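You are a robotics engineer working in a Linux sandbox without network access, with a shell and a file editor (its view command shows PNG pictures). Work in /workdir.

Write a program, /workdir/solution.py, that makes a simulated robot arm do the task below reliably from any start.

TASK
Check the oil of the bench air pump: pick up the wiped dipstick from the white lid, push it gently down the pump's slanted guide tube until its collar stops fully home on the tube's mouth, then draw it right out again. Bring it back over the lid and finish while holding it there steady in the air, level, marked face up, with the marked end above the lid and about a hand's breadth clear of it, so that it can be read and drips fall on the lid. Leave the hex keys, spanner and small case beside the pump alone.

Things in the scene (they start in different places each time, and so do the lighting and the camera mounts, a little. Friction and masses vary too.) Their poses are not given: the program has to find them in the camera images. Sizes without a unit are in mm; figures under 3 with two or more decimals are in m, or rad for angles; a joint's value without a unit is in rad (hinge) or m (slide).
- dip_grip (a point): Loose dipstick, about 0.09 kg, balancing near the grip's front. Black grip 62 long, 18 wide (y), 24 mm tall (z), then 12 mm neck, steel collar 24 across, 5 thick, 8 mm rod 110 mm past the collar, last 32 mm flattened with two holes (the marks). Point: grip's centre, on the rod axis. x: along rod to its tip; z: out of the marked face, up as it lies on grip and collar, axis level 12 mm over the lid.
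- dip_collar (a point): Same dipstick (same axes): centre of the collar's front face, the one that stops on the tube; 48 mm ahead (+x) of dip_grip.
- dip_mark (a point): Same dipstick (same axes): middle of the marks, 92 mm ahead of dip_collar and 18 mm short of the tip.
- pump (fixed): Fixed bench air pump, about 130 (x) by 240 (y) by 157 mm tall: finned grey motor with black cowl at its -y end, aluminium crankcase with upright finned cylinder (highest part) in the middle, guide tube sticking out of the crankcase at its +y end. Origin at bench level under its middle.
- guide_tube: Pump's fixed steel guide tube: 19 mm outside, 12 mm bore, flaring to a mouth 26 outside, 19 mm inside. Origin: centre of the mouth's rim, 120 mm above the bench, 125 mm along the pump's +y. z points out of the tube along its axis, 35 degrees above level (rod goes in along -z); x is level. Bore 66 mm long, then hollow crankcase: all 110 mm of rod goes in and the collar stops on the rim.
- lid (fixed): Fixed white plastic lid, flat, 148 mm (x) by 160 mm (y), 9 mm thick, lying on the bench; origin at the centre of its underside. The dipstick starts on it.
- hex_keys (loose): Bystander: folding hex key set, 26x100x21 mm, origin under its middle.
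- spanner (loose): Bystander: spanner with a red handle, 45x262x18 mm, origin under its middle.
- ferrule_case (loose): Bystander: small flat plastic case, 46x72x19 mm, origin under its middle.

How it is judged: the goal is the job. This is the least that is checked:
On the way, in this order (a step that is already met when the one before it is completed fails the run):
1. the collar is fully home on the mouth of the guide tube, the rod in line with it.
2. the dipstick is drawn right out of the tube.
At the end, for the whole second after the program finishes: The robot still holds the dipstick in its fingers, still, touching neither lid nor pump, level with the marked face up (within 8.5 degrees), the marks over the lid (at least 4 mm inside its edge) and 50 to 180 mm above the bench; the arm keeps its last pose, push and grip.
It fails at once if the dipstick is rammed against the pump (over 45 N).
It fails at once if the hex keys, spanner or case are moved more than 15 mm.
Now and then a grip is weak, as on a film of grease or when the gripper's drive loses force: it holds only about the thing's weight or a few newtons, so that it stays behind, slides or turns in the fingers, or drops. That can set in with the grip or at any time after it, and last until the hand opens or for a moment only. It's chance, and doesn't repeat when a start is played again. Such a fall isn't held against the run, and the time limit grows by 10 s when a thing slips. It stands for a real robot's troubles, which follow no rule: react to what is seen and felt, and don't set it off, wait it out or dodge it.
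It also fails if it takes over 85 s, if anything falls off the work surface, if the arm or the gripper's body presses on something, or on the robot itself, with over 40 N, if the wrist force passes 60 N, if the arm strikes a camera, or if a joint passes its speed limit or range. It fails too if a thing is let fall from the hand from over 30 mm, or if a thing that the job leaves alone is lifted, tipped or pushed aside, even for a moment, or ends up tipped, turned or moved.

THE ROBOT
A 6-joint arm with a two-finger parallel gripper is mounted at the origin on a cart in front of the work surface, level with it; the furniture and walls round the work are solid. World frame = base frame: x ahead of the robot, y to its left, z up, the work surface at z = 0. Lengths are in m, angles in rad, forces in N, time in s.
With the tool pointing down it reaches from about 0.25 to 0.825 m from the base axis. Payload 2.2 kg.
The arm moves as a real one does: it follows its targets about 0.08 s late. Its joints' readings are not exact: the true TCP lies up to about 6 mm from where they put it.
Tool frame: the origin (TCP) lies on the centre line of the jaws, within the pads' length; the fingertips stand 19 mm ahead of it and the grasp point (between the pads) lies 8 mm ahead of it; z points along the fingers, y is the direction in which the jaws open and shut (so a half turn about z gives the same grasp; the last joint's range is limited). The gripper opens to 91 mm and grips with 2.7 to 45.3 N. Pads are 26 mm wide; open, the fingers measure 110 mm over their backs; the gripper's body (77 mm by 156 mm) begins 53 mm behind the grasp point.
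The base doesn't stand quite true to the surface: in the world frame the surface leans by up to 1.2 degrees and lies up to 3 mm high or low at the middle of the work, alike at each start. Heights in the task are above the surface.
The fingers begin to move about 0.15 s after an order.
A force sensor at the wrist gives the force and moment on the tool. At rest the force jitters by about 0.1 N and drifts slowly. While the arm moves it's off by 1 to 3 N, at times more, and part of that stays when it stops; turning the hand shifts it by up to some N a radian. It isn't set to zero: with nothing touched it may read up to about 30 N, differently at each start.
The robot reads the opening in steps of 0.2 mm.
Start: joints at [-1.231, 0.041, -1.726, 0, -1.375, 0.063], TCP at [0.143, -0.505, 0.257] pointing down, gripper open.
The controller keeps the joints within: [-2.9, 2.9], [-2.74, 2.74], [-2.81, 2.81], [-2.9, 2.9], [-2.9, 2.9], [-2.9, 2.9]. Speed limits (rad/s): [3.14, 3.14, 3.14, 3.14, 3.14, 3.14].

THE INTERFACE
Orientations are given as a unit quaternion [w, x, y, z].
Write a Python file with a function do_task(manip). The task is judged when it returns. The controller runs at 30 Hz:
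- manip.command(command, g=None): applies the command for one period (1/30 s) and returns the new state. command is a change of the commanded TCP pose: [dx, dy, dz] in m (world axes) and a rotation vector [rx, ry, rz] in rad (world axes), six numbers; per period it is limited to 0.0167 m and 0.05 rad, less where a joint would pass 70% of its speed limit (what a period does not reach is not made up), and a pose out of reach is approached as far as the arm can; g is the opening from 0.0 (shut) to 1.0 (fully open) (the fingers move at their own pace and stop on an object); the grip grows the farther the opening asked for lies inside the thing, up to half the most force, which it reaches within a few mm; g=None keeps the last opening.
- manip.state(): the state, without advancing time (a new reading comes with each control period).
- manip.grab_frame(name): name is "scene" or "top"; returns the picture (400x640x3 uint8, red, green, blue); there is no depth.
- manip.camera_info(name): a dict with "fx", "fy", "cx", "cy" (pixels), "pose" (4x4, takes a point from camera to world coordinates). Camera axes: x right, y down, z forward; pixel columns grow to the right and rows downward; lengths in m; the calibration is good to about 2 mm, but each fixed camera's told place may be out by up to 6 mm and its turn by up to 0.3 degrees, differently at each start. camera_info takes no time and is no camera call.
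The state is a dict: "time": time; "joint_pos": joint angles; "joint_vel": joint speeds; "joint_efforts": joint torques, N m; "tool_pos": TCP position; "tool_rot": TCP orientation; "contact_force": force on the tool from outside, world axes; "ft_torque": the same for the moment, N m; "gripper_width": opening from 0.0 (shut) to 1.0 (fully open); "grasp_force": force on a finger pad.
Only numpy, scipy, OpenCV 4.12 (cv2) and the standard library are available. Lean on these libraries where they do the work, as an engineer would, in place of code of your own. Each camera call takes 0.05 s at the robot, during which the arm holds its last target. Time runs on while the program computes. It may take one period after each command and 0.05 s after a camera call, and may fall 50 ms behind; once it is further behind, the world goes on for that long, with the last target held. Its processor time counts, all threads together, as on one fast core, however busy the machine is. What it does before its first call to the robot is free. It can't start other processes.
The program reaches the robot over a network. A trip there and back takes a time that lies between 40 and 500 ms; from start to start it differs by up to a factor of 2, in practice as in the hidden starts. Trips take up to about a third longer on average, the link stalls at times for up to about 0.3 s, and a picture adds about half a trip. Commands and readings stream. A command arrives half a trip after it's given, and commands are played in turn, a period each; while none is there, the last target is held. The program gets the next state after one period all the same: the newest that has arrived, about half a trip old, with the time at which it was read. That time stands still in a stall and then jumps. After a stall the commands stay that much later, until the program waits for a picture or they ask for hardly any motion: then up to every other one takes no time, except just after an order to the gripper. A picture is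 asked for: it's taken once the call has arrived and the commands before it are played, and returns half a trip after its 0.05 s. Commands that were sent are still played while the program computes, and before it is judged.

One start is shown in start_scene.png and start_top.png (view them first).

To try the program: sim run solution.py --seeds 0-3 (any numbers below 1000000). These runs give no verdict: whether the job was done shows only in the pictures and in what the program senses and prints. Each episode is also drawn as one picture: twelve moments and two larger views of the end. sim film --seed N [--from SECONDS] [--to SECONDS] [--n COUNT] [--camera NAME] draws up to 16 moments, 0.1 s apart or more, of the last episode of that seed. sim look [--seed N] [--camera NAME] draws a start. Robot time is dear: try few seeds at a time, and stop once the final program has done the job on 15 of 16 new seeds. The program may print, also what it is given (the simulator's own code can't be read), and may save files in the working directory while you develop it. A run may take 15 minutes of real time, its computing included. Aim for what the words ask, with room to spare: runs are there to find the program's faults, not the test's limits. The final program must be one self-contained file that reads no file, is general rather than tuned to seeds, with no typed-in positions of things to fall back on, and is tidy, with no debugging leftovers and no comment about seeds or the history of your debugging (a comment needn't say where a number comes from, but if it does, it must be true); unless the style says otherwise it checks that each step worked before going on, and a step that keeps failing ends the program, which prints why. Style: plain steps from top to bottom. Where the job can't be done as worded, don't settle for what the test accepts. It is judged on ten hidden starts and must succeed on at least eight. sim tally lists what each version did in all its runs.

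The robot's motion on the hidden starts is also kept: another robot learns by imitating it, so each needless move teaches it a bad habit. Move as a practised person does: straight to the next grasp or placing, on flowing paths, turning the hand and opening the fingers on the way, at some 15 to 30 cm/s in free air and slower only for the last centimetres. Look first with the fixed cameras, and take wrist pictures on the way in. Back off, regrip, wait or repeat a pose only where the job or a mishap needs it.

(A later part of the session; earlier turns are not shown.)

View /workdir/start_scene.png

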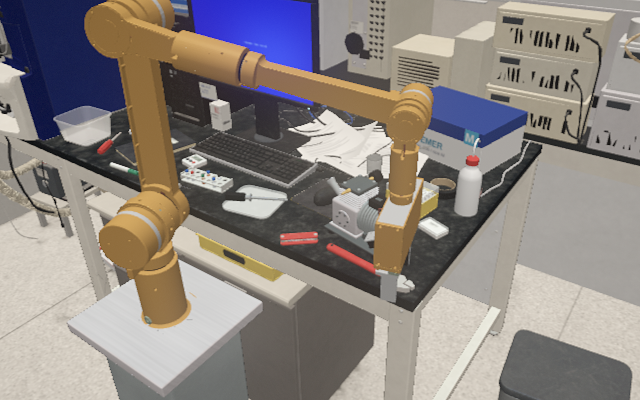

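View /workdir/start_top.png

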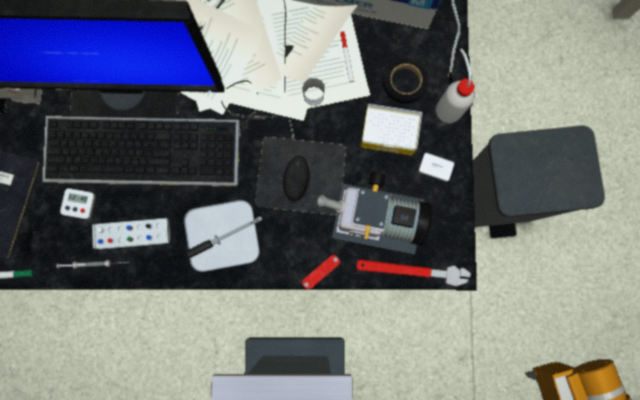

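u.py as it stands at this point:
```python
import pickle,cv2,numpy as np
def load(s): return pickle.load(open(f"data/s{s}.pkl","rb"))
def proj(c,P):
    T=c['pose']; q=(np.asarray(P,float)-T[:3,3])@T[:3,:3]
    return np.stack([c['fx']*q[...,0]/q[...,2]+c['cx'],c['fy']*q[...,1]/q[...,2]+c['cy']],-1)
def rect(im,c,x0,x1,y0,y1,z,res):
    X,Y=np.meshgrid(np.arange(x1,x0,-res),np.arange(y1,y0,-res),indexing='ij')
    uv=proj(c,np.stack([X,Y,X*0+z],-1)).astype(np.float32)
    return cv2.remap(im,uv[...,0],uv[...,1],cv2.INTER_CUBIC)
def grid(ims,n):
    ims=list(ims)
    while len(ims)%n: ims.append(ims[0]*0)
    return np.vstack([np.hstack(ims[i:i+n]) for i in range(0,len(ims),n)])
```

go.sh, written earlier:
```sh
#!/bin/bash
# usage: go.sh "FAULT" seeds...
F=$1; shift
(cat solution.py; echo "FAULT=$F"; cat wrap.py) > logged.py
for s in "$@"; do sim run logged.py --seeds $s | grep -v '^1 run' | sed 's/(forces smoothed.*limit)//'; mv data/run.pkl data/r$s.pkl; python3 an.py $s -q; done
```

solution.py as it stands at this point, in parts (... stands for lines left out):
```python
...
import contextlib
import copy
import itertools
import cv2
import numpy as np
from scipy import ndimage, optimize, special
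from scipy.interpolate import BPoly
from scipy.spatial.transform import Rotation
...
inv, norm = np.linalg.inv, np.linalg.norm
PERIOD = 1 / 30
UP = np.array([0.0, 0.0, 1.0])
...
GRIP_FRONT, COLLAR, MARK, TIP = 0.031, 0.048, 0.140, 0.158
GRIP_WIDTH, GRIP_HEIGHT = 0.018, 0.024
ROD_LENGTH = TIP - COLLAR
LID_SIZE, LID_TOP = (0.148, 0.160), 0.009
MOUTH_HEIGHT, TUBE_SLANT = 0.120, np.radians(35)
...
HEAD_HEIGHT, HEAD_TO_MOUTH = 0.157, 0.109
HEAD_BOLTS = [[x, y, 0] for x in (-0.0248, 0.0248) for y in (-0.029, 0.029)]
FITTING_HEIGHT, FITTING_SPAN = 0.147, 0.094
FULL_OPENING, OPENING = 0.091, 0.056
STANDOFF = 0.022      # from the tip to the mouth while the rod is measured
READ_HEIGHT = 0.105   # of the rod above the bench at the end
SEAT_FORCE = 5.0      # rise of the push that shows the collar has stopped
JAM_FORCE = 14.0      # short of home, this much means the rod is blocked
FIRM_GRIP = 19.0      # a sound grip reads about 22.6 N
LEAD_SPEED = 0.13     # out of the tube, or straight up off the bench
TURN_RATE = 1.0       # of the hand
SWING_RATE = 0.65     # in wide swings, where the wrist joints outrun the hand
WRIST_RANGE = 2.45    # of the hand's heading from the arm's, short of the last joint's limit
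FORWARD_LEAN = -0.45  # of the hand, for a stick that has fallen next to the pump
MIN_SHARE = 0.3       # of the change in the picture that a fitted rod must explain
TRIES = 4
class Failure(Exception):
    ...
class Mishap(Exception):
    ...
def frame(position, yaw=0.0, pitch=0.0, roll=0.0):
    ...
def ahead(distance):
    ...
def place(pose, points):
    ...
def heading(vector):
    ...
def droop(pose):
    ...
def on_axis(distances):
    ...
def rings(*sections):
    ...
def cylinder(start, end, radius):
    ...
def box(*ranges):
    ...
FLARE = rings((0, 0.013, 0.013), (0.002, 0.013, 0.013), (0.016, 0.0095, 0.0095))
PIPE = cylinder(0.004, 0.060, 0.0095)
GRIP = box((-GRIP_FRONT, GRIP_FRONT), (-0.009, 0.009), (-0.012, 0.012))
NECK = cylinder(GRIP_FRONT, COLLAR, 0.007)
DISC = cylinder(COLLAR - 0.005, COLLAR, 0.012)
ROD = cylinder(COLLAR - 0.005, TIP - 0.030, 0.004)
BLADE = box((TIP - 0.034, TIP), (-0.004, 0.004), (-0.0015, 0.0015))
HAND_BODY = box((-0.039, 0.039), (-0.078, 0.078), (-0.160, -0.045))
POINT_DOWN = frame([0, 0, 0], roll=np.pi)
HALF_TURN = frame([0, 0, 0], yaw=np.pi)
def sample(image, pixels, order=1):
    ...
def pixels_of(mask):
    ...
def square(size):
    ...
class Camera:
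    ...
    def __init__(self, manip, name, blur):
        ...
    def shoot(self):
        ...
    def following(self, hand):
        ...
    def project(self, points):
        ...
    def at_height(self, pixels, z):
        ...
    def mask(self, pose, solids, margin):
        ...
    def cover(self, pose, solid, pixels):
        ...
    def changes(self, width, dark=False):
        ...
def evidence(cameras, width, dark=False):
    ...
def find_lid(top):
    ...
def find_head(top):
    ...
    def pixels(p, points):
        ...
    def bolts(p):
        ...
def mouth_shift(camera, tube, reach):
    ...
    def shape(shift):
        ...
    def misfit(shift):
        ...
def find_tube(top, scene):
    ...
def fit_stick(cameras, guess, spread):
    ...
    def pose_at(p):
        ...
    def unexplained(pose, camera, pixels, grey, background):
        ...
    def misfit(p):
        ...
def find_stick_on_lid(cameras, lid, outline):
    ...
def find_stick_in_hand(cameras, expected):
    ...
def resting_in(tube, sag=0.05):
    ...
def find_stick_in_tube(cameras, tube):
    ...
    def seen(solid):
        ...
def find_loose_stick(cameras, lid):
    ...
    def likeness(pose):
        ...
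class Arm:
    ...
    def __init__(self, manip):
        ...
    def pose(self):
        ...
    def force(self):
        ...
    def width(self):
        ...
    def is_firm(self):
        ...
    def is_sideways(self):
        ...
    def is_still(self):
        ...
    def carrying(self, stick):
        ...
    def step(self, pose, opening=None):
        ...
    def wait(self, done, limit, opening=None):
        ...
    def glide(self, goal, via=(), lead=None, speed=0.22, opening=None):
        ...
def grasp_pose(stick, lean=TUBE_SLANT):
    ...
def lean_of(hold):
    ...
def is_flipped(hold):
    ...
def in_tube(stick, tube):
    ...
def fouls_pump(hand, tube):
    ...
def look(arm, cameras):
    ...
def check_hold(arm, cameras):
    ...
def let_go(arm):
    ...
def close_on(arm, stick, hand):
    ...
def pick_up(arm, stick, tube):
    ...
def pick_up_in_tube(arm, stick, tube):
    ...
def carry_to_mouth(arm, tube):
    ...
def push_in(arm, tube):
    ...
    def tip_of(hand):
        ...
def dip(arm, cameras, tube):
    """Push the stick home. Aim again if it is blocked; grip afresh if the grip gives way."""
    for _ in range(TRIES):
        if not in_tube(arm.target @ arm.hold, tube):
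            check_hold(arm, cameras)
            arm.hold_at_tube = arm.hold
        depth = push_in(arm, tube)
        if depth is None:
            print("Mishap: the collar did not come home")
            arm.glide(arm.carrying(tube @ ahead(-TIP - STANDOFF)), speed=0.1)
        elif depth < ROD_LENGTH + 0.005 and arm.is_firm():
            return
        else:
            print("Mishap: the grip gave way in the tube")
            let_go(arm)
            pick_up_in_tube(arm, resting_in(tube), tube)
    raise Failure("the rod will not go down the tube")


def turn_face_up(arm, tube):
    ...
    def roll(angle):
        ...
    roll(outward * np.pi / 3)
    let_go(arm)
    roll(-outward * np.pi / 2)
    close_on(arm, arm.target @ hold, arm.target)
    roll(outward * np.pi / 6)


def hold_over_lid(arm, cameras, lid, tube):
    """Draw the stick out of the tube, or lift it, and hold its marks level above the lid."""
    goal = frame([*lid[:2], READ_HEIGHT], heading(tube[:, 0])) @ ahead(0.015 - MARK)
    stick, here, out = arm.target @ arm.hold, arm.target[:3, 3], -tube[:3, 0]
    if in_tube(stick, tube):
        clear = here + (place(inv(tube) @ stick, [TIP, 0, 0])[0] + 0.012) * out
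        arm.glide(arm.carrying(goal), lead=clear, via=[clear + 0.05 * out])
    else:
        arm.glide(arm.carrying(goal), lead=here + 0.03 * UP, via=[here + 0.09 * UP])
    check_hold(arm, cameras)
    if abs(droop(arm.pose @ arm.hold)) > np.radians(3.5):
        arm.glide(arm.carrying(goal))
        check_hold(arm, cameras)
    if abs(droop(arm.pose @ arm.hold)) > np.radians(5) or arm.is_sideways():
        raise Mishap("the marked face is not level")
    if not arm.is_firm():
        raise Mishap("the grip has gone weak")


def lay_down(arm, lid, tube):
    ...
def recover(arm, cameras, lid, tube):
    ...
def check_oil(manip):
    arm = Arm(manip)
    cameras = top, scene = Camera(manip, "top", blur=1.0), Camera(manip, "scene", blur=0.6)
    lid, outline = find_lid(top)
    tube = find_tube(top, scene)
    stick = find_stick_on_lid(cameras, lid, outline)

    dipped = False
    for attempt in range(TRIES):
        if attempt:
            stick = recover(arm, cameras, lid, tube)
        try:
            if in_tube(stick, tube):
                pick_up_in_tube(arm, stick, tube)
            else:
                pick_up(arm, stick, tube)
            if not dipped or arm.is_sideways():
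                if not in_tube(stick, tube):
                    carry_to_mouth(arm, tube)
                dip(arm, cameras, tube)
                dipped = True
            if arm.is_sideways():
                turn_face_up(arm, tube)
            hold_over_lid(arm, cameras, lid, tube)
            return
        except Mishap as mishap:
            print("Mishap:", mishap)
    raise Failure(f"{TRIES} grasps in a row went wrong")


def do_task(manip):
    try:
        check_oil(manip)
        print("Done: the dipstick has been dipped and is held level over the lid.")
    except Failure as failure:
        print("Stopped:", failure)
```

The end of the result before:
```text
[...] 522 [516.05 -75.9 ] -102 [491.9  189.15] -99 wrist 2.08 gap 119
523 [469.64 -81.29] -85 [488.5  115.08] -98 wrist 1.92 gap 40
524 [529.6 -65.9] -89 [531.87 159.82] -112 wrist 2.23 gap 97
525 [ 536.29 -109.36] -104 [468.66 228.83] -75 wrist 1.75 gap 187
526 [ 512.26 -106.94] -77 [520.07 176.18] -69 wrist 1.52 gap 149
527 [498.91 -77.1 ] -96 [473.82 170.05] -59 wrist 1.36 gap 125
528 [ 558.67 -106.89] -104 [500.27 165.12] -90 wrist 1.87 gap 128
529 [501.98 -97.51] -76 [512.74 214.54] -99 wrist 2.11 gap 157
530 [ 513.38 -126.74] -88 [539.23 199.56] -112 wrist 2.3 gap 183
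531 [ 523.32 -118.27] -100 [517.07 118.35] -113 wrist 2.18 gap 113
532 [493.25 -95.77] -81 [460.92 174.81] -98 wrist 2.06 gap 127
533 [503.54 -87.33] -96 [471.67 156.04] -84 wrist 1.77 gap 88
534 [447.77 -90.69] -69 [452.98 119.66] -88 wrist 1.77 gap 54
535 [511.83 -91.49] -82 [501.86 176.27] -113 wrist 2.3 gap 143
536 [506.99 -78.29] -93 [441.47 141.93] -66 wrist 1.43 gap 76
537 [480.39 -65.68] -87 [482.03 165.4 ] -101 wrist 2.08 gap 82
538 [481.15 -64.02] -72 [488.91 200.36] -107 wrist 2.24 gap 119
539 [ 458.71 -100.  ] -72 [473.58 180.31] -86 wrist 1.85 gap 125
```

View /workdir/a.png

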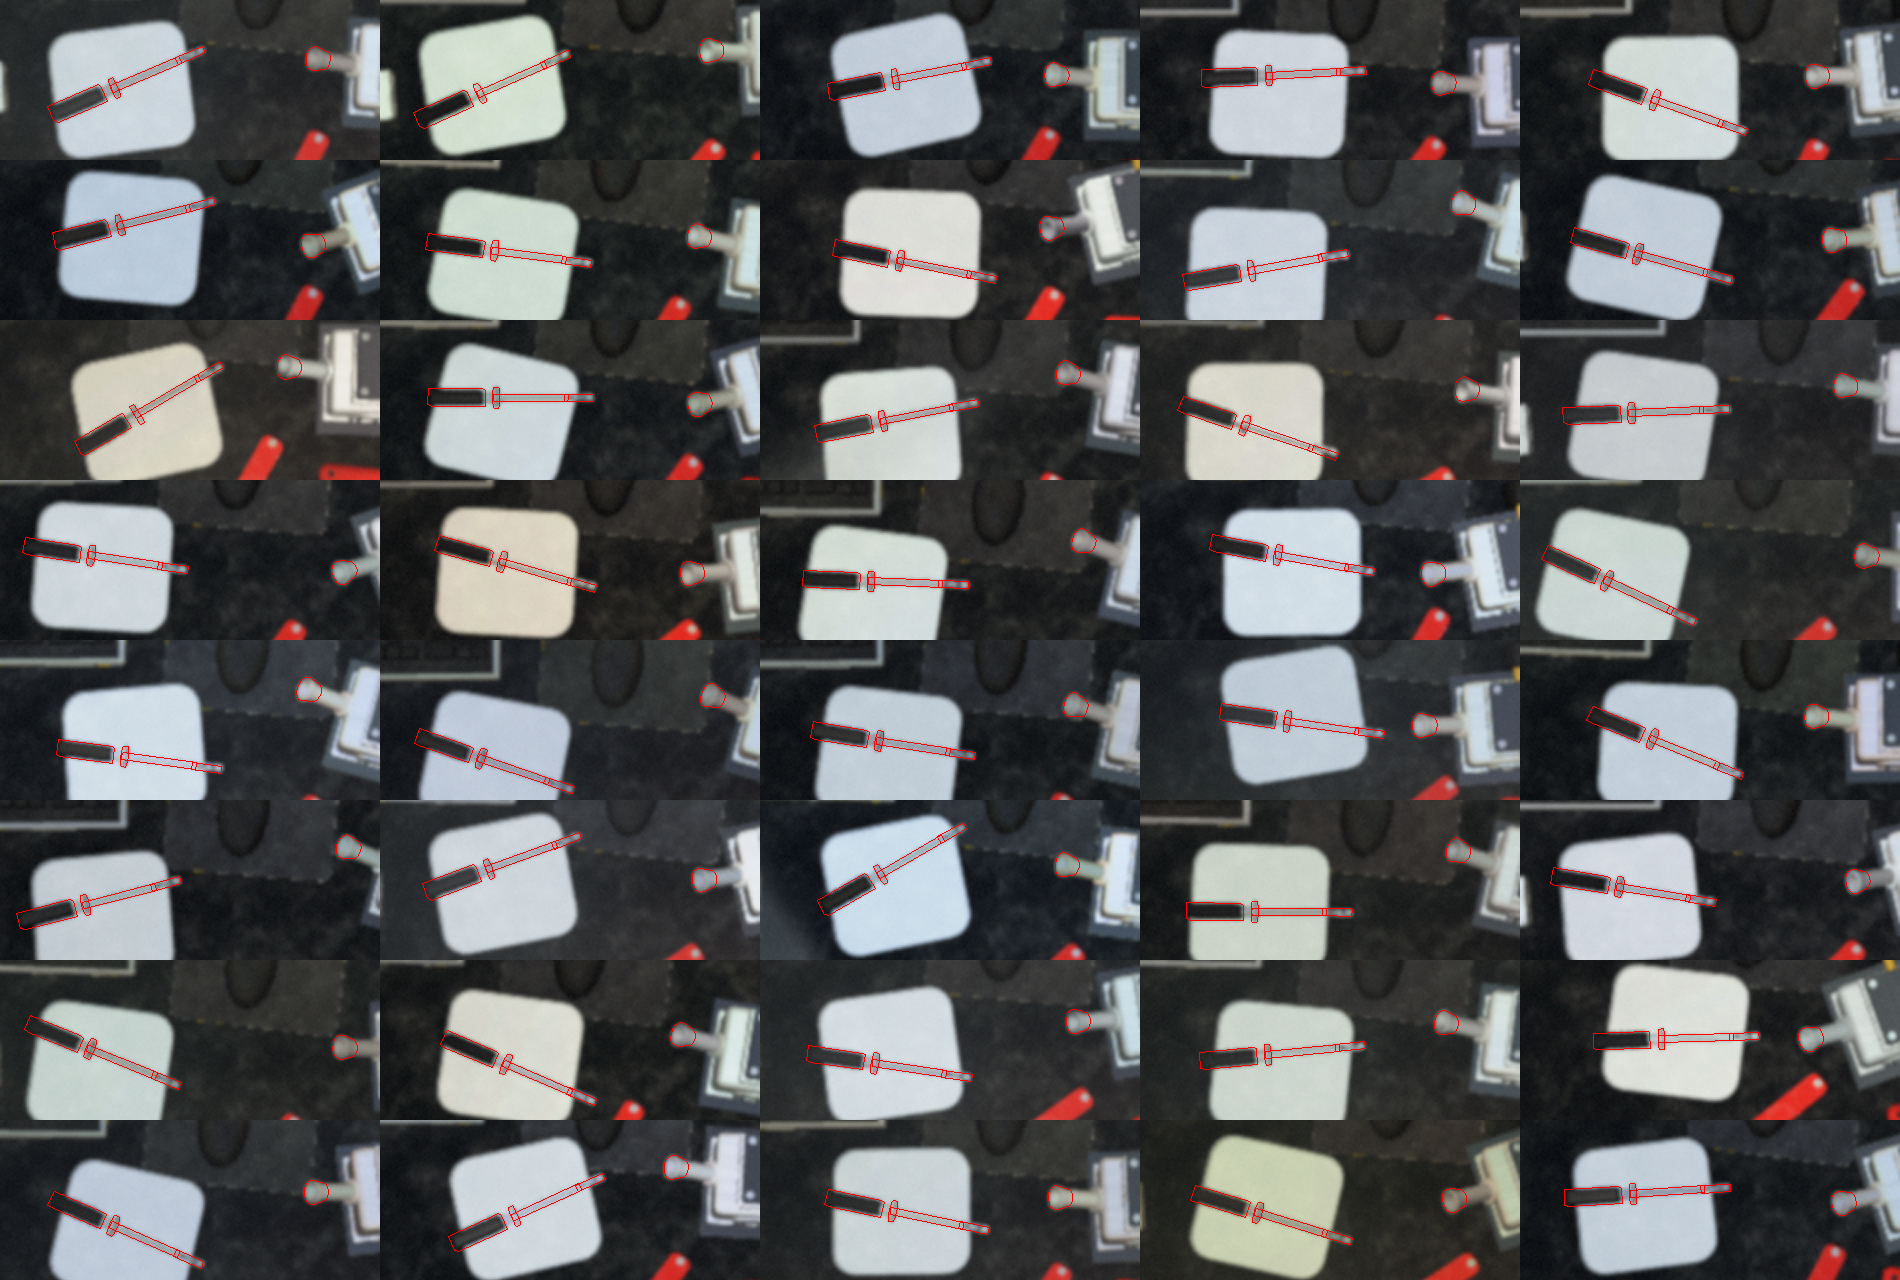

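```bash
cd /workdir; cat > ed.py <<'E'
s=open('solution.py').read()
def R(a,b):
    global s
    assert s.count(a)==1,a
    s=s.replace(a,b)
R('''arm.is_firm():
            return
''','''arm.is_firm():
            print(f"The collar stopped with {1000 * depth:.0f} mm of rod in the tube.")
            return
''')
R('''            hold_over_lid(arm, cameras, lid, tube)
            return
''','''            hold_over_lid(arm, cameras, lid, tube)
            return
''')
R('''    if abs(droop(arm.pose @ arm.hold)) > np.radians(5) or arm.is_sideways():
        raise Mishap("the marked face is not level")
    if not arm.is_firm():
        raise Mishap("the grip has gone weak")
''','''    stick = arm.pose @ arm.hold
    marks, slope = place(stick, [MARK, 0, 0]) - lid, abs(np.degrees(droop(stick)))
    if slope > 5 or norm(marks[:2]) > 0.05 or arm.is_sideways():
        raise Mishap("the marked face is not level over the lid")
    if not arm.is_firm():
        raise Mishap("the grip has gone weak")
    print(f"The marks are {1000 * marks[2]:.0f} mm above the lid, {1000 * norm(marks[:2]):.0f} mm "
          f"from its centre, {slope:.1f} degrees off level.")
''')
R('''        print("Done: the dipstick has been dipped and is held level over the lid.")
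''','')
open('solution.py','w').write(s)
E
grep -q "off level" solution.py || python3 ed.py; sim run solution.py --seeds 100-105
```

```text
seed 100: ran (16.06 s, 0.12 s of it while the program computed)
  peaks (forces smoothed over 0.04 s; joint_speed as a share of its limit): {'wrist_N': 8.15, 'joint_speed': 0.43}
  printed:
    The collar stopped with 111 mm of rod in the tube.
    The marks are 99 mm above the lid, 18 mm from its centre, 2.1 degrees off level.
seed 101: ran (17.42 s, 0.13 s of it while the program computed)
  peaks (forces smoothed over 0.04 s; joint_speed as a share of its limit): {'wrist_N': 15.27, 'joint_speed': 0.42}
  printed:
    The collar stopped with 110 mm of rod in the tube.
    The marks are 99 mm above the lid, 16 mm from its centre, 1.9 degrees off level.
seed 102: ran (16.87 s, 0.12 s of it while the program computed)
  peaks (forces smoothed over 0.04 s; joint_speed as a share of its limit): {'wrist_N': 10.74, 'joint_speed': 0.47}
  printed:
    The collar stopped with 110 mm of rod in the tube.
    The marks are 106 mm above the lid, 14 mm from its centre, 2.2 degrees off level.
seed 103: ran (16.07 s, 0.12 s of it while the program computed)
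  peaks (forces smoothed over 0.04 s; joint_speed as a share of its limit): {'wrist_N': 11.5, 'joint_speed': 0.39}
  printed:
    The collar stopped with 110 mm of rod in the tube.
    The marks are 106 mm above the lid, 12 mm from its centre, 0.8 degrees off level.
seed 104: ran (16.25 s, 0.07 s of it while the program computed)
  peaks (forces smoothed over 0.04 s; joint_speed as a share of its limit): {'wrist_N': 10.29, 'joint_speed': 0.44}
  printed:
    The collar stopped with 111 mm of rod in the tube.
    The marks are 100 mm above the lid, 17 mm from its centre, 0.4 degrees off level.
seed 105: ran (20.94 s, 0.23 s of it while the program computed)
  peaks (forces smoothed over 0.04 s; joint_speed as a share of its limit): {'wrist_N': 12.11, 'joint_speed': 0.42}
  printed:
    Mishap: the dipstick slipped out of the fingers
    The collar stopped with 110 mm of rod in the tube.
    The marks are 104 mm above the lid, 16 mm from its centre, 1.6 degrees off level.
seed 100 drawn, picture: /workdir/pics/film_37_100.png
seed 101 drawn, picture: /workdir/pics/film_37_101.png
seed 102 drawn, picture: /workdir/pics/film_37_102.png
seed 103 drawn, picture: /workdir/pics/film_37_103.png
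seed 104 drawn, picture: /workdir/pics/film_37_104.png
seed 105 drawn, picture: /workdir/pics/film_37_105.png
6 run
```

```bash
cd /workdir; f=$(sim film --seed 100 --from 7.5 --to 13.5 --n 12 | awk '{print $2}'); cp $f b.png; sim run solution.py --seeds 106-110
```

View /workdir/b.png

View /workdir/pics/film_37_105.png

```text
seed 106: ran (16.67 s, 0.06 s of it while the program computed)
  peaks (forces smoothed over 0.04 s; joint_speed as a share of its limit): {'wrist_N': 11.06, 'joint_speed': 0.49}
  printed:
    The collar stopped with 111 mm of rod in the tube.
    The marks are 94 mm above the lid, 15 mm from its centre, 0.5 degrees off level.
seed 107: ran (21.53 s, 0.24 s of it while the program computed)
  peaks (forces smoothed over 0.04 s; joint_speed as a share of its limit): {'wrist_N': 12.24, 'joint_speed': 0.44}
  printed:
    Mishap: the dipstick slipped out of the fingers
    The collar stopped with 111 mm of rod in the tube.
    The marks are 95 mm above the lid, 17 mm from its centre, 0.7 degrees off level.
seed 108: ran (15.88 s, 0.07 s of it while the program computed)
  peaks (forces smoothed over 0.04 s; joint_speed as a share of its limit): {'wrist_N': 11.3, 'joint_speed': 0.41}
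  printed:
    The collar stopped with 110 mm of rod in the tube.
    The marks are 102 mm above the lid, 16 mm from its centre, 2.5 degrees off level.
seed 109: ran (16.53 s, 0.07 s of it while the program computed)
  peaks (forces smoothed over 0.04 s; joint_speed as a share of its limit): {'wrist_N': 13.55, 'joint_speed': 0.43}
  printed:
    The collar stopped with 110 mm of rod in the tube.
    The marks are 95 mm above the lid, 16 mm from its centre, 2.4 degrees off level.
seed 110: ran (16.23 s, 0.06 s of it while the program computed)
  peaks (forces smoothed over 0.04 s; joint_speed as a share of its limit): {'wrist_N': 14.04, 'joint_speed': 0.42}
  printed:
    The collar stopped with 112 mm of rod in the tube.
    The marks are 100 mm above the lid, 14 mm from its centre, 0.4 degrees off level.
seed 106 drawn, picture: /workdir/pics/film_42_106.png
seed 107 drawn, picture: /workdir/pics/film_42_107.png
seed 108 drawn, picture: /workdir/pics/film_42_108.png
seed 109 drawn, picture: /workdir/pics/film_42_109.png
seed 110 drawn, picture: /workdir/pics/film_42_110.png
5 run
```

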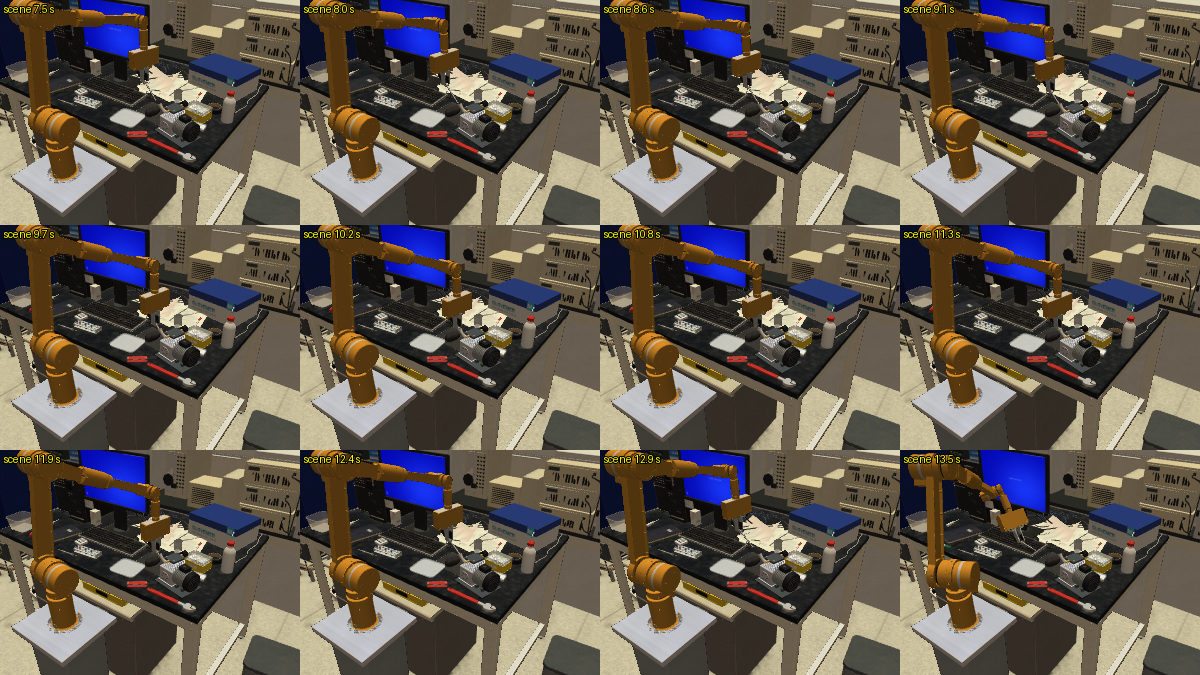

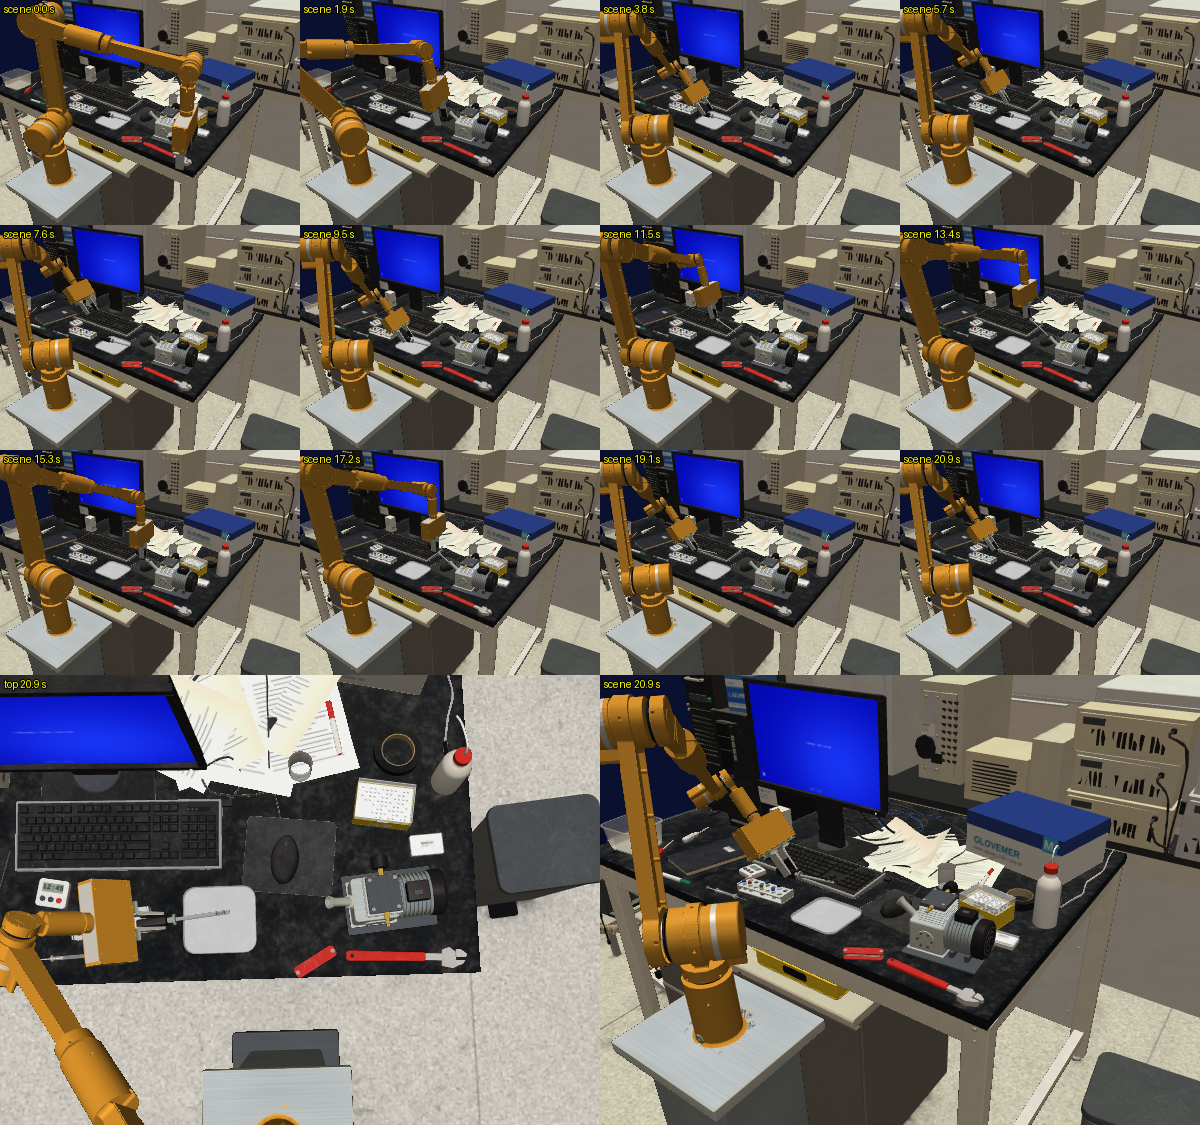

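```bash
cd /workdir; sim run solution.py --seeds 111-115; ./go.sh "('push_in',70,17.9,999)" 105; sim tally | tail -4
python3 - <<'E'
from u import *
import glob
O=[cv2.imread(sorted(glob.glob(f'pics/film_*_{s}.png'))[0])[820:1010,30:500] for s in range(100,116)]
cv2.imwrite('a.png',grid(O,4))
E
sed -n 1,62p solution.py; grep -n -i "seed\|debug\|open(" solution.py
```

View /workdir/a.png

```text
seed 111: ran (15.62 s, 0.13 s of it while the program computed)
  peaks (forces smoothed over 0.04 s; joint_speed as a share of its limit): {'wrist_N': 9.83, 'joint_speed': 0.47}
  printed:
    The collar stopped with 111 mm of rod in the tube.
    The marks are 94 mm above the lid, 15 mm from its centre, 0.6 degrees off level.
seed 112: ran (15.81 s, 0.06 s of it while the program computed)
  peaks (forces smoothed over 0.04 s; joint_speed as a share of its limit): {'wrist_N': 10.79, 'joint_speed': 0.39}
  printed:
    The collar stopped with 110 mm of rod in the tube.
    The marks are 106 mm above the lid, 13 mm from its centre, 2.4 degrees off level.
seed 113: ran (16.67 s, 0.11 s of it while the program computed)
  peaks (forces smoothed over 0.04 s; joint_speed as a share of its limit): {'wrist_N': 14.68, 'joint_speed': 0.45}
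  printed:
    The collar stopped with 110 mm of rod in the tube.
    The marks are 100 mm above the lid, 14 mm from its centre, 0.8 degrees off level.
seed 114: ran (15.48 s, 0.06 s of it while the program computed)
  peaks (forces smoothed over 0.04 s; joint_speed as a share of its limit): {'wrist_N': 11.33, 'joint_speed': 0.42}
  printed:
    The collar stopped with 111 mm of rod in the tube.
    The marks are 96 mm above the lid, 16 mm from its centre, 1.8 degrees off level.
seed 115: ran (15.62 s, 0.12 s of it while the program computed)
  peaks (forces smoothed over 0.04 s; joint_speed as a share of its limit): {'wrist_N': 9.91, 'joint_speed': 0.49}
  printed:
    The collar stopped with 110 mm of rod in the tube.
    The marks are 99 mm above the lid, 15 mm from its centre, 0.5 degrees off level.
seed 111 drawn, picture: /workdir/pics/film_47_111.png
seed 112 drawn, picture: /workdir/pics/film_47_112.png
seed 113 drawn, picture: /workdir/pics/film_47_113.png
seed 114 drawn, picture: /workdir/pics/film_47_114.png
seed 115 drawn, picture: /workdir/pics/film_47_115.png
5 run
seed 105: ran (21.65 s, 0.12 s of it while the program computed)
  peaks : {'wrist_N': 10.4, 'joint_speed': 0.42}
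  printed:
    0.3-0.3 find_tube [ 495.8 -111.   120. ] [-84.2  35.    0. ]
    0.3-0.4 find_stick_on_lid [481.  181.2  21. ] [-83.4   0.    0. ]
    0.4-4.7 pick_up 
    4.7-6.7 carry_to_mouth 
    7.6-7.6 find_stick_in_hand [-0.2  1.5 -1.9] [-0.8  1.4 -0. ] share 0.93 abs [482.4  36.6 222.7] [-85.1  36.3  -0.6]
      FAULT 9.9167
    7.6-13.0 push_in 
    Mishap: the grip gave way in the tube
    13.0-13.7 let_go 
    13.7-15.8 pick_up_in_tube 
    15.8-16.9 push_in 
    The collar stopped with 110 mm of rod in the tube.
    20.2-20.3 find_stick_in_hand [-2.7  1.9  3.1] [-0.1 -2.4  0. ] share 0.89 abs [467.9 250.  109.4] [-84.3  -2.6   0.1]
    The marks are 106 mm above the lid, 13 mm from its centre, 2.5 degrees off level.
    16.9-20.3 hold_over_lid 
seed 105 drawn, picture: /workdir/pics/film_48_105.png
   seat: F [-11.5   -1.58   1.45] depth 110.2 lat [1.08 0.21]; entry [0.45 2.25] maxlat push [2.02 1.91] pull [1.64 2.6 ] 1.3 maxq [2.3  2.41]
version 13, logged.py: 1 runs, on seeds 5; peak wrist force 31 N, highest fall 97 mm, largest shift of a thing to be left alone 0 mm
version 14, logged.py: 1 runs, on seeds 7; peak wrist force 14 N, highest fall 98 mm, largest shift of a thing to be left alone 0 mm
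version 15, solution.py as it stands: 16 runs, on seeds 100-115; peak wrist force 15 N, highest fall 0 mm, largest shift of a thing to be left alone 0 mm
version 16, logged.py: 1 runs, on seeds 105; peak wrist force 10 N, highest fall 0 mm, largest shift of a thing to be left alone 0 mm
"""Check the pump's oil: pick up the dipstick, dip it, and hold it over the lid to be read.

Poses are 4x4 matrices. The stick's frame is dip_grip's. The tube's frame sits in
the mouth with x pointing down the bore, so a stick in the tube shares its axes.
Neither the cameras nor the arm are exact enough to hit the mouth, so the rod is
measured just in front of it, where the same errors apply to both and cancel.
"""
import contextlib
import copy
import itertools

import cv2
import numpy as np
from scipy import ndimage, optimize, special
from scipy.interpolate import BPoly
from scipy.spatial.transform import Rotation

cv2.setNumThreads(1)
inv, norm = np.linalg.inv, np.linalg.norm

PERIOD = 1 / 30
UP = np.array([0.0, 0.0, 1.0])

# Along the stick, from the centre of its grip.
GRIP_FRONT, COLLAR, MARK, TIP = 0.031, 0.048, 0.140, 0.158
GRIP_WIDTH, GRIP_HEIGHT = 0.018, 0.024
ROD_LENGTH = TIP - COLLAR

LID_SIZE, LID_TOP = (0.148, 0.160), 0.009
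MOUTH_HEIGHT, TUBE_SLANT = 0.120, np.radians(35)

# The pump's cylinder head carries four bright bolts and two brass fittings.
HEAD_HEIGHT, HEAD_TO_MOUTH = 0.157, 0.109
HEAD_BOLTS = [[x, y, 0] for x in (-0.0248, 0.0248) for y in (-0.029, 0.029)]
FITTING_HEIGHT, FITTING_SPAN = 0.147, 0.094

FULL_OPENING, OPENING = 0.091, 0.056
STANDOFF = 0.022      # from the tip to the mouth while the rod is measured
READ_HEIGHT = 0.105   # of the rod above the bench at the end
SEAT_FORCE = 5.0      # rise of the push that shows the collar has stopped
JAM_FORCE = 14.0      # short of home, this much means the rod is blocked
FIRM_GRIP = 19.0      # a sound grip reads about 22.6 N
LEAD_SPEED = 0.13     # out of the tube, or straight up off the bench
TURN_RATE = 1.0       # of the hand
SWING_RATE = 0.65     # in wide swings, where the wrist joints outrun the hand
WRIST_RANGE = 2.45    # of the hand's heading from the arm's, short of the last joint's limit
FORWARD_LEAN = -0.45  # of the hand, for a stick that has fallen next to the pump
MIN_SHARE = 0.3       # of the change in the picture that a fitted rod must explain
TRIES = 4


class Failure(Exception):
    """The job cannot go on."""


class Mishap(Exception):
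    """A step went wrong in a way that a fresh grasp can mend."""


# ---------------------------------------------------------------- geometry

def frame(position, yaw=0.0, pitch=0.0, roll=0.0):
```

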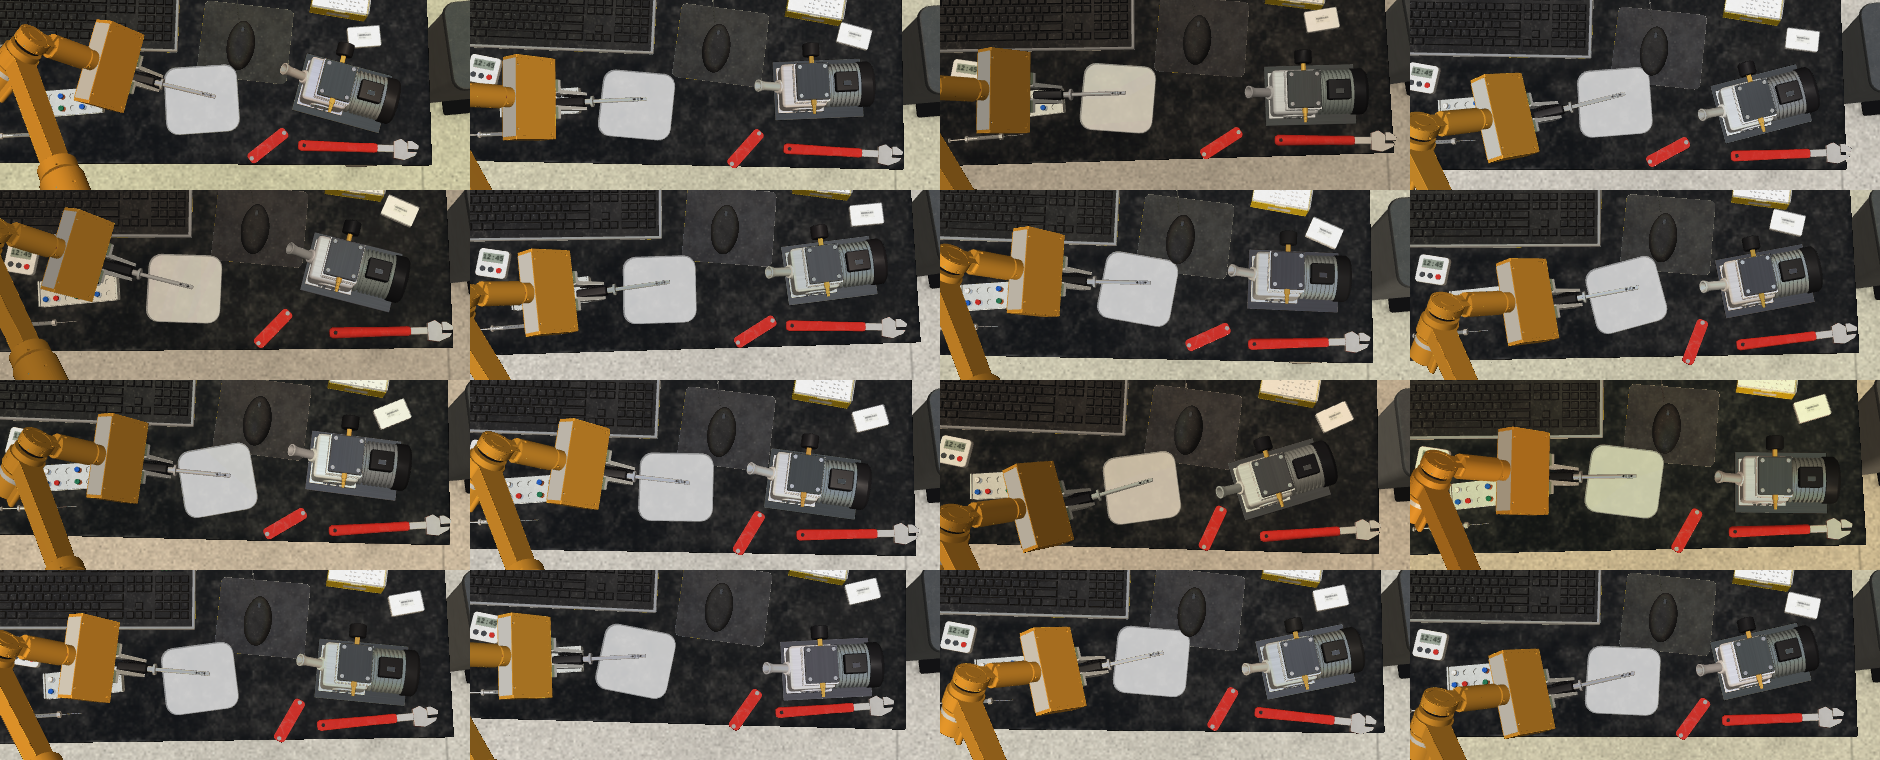

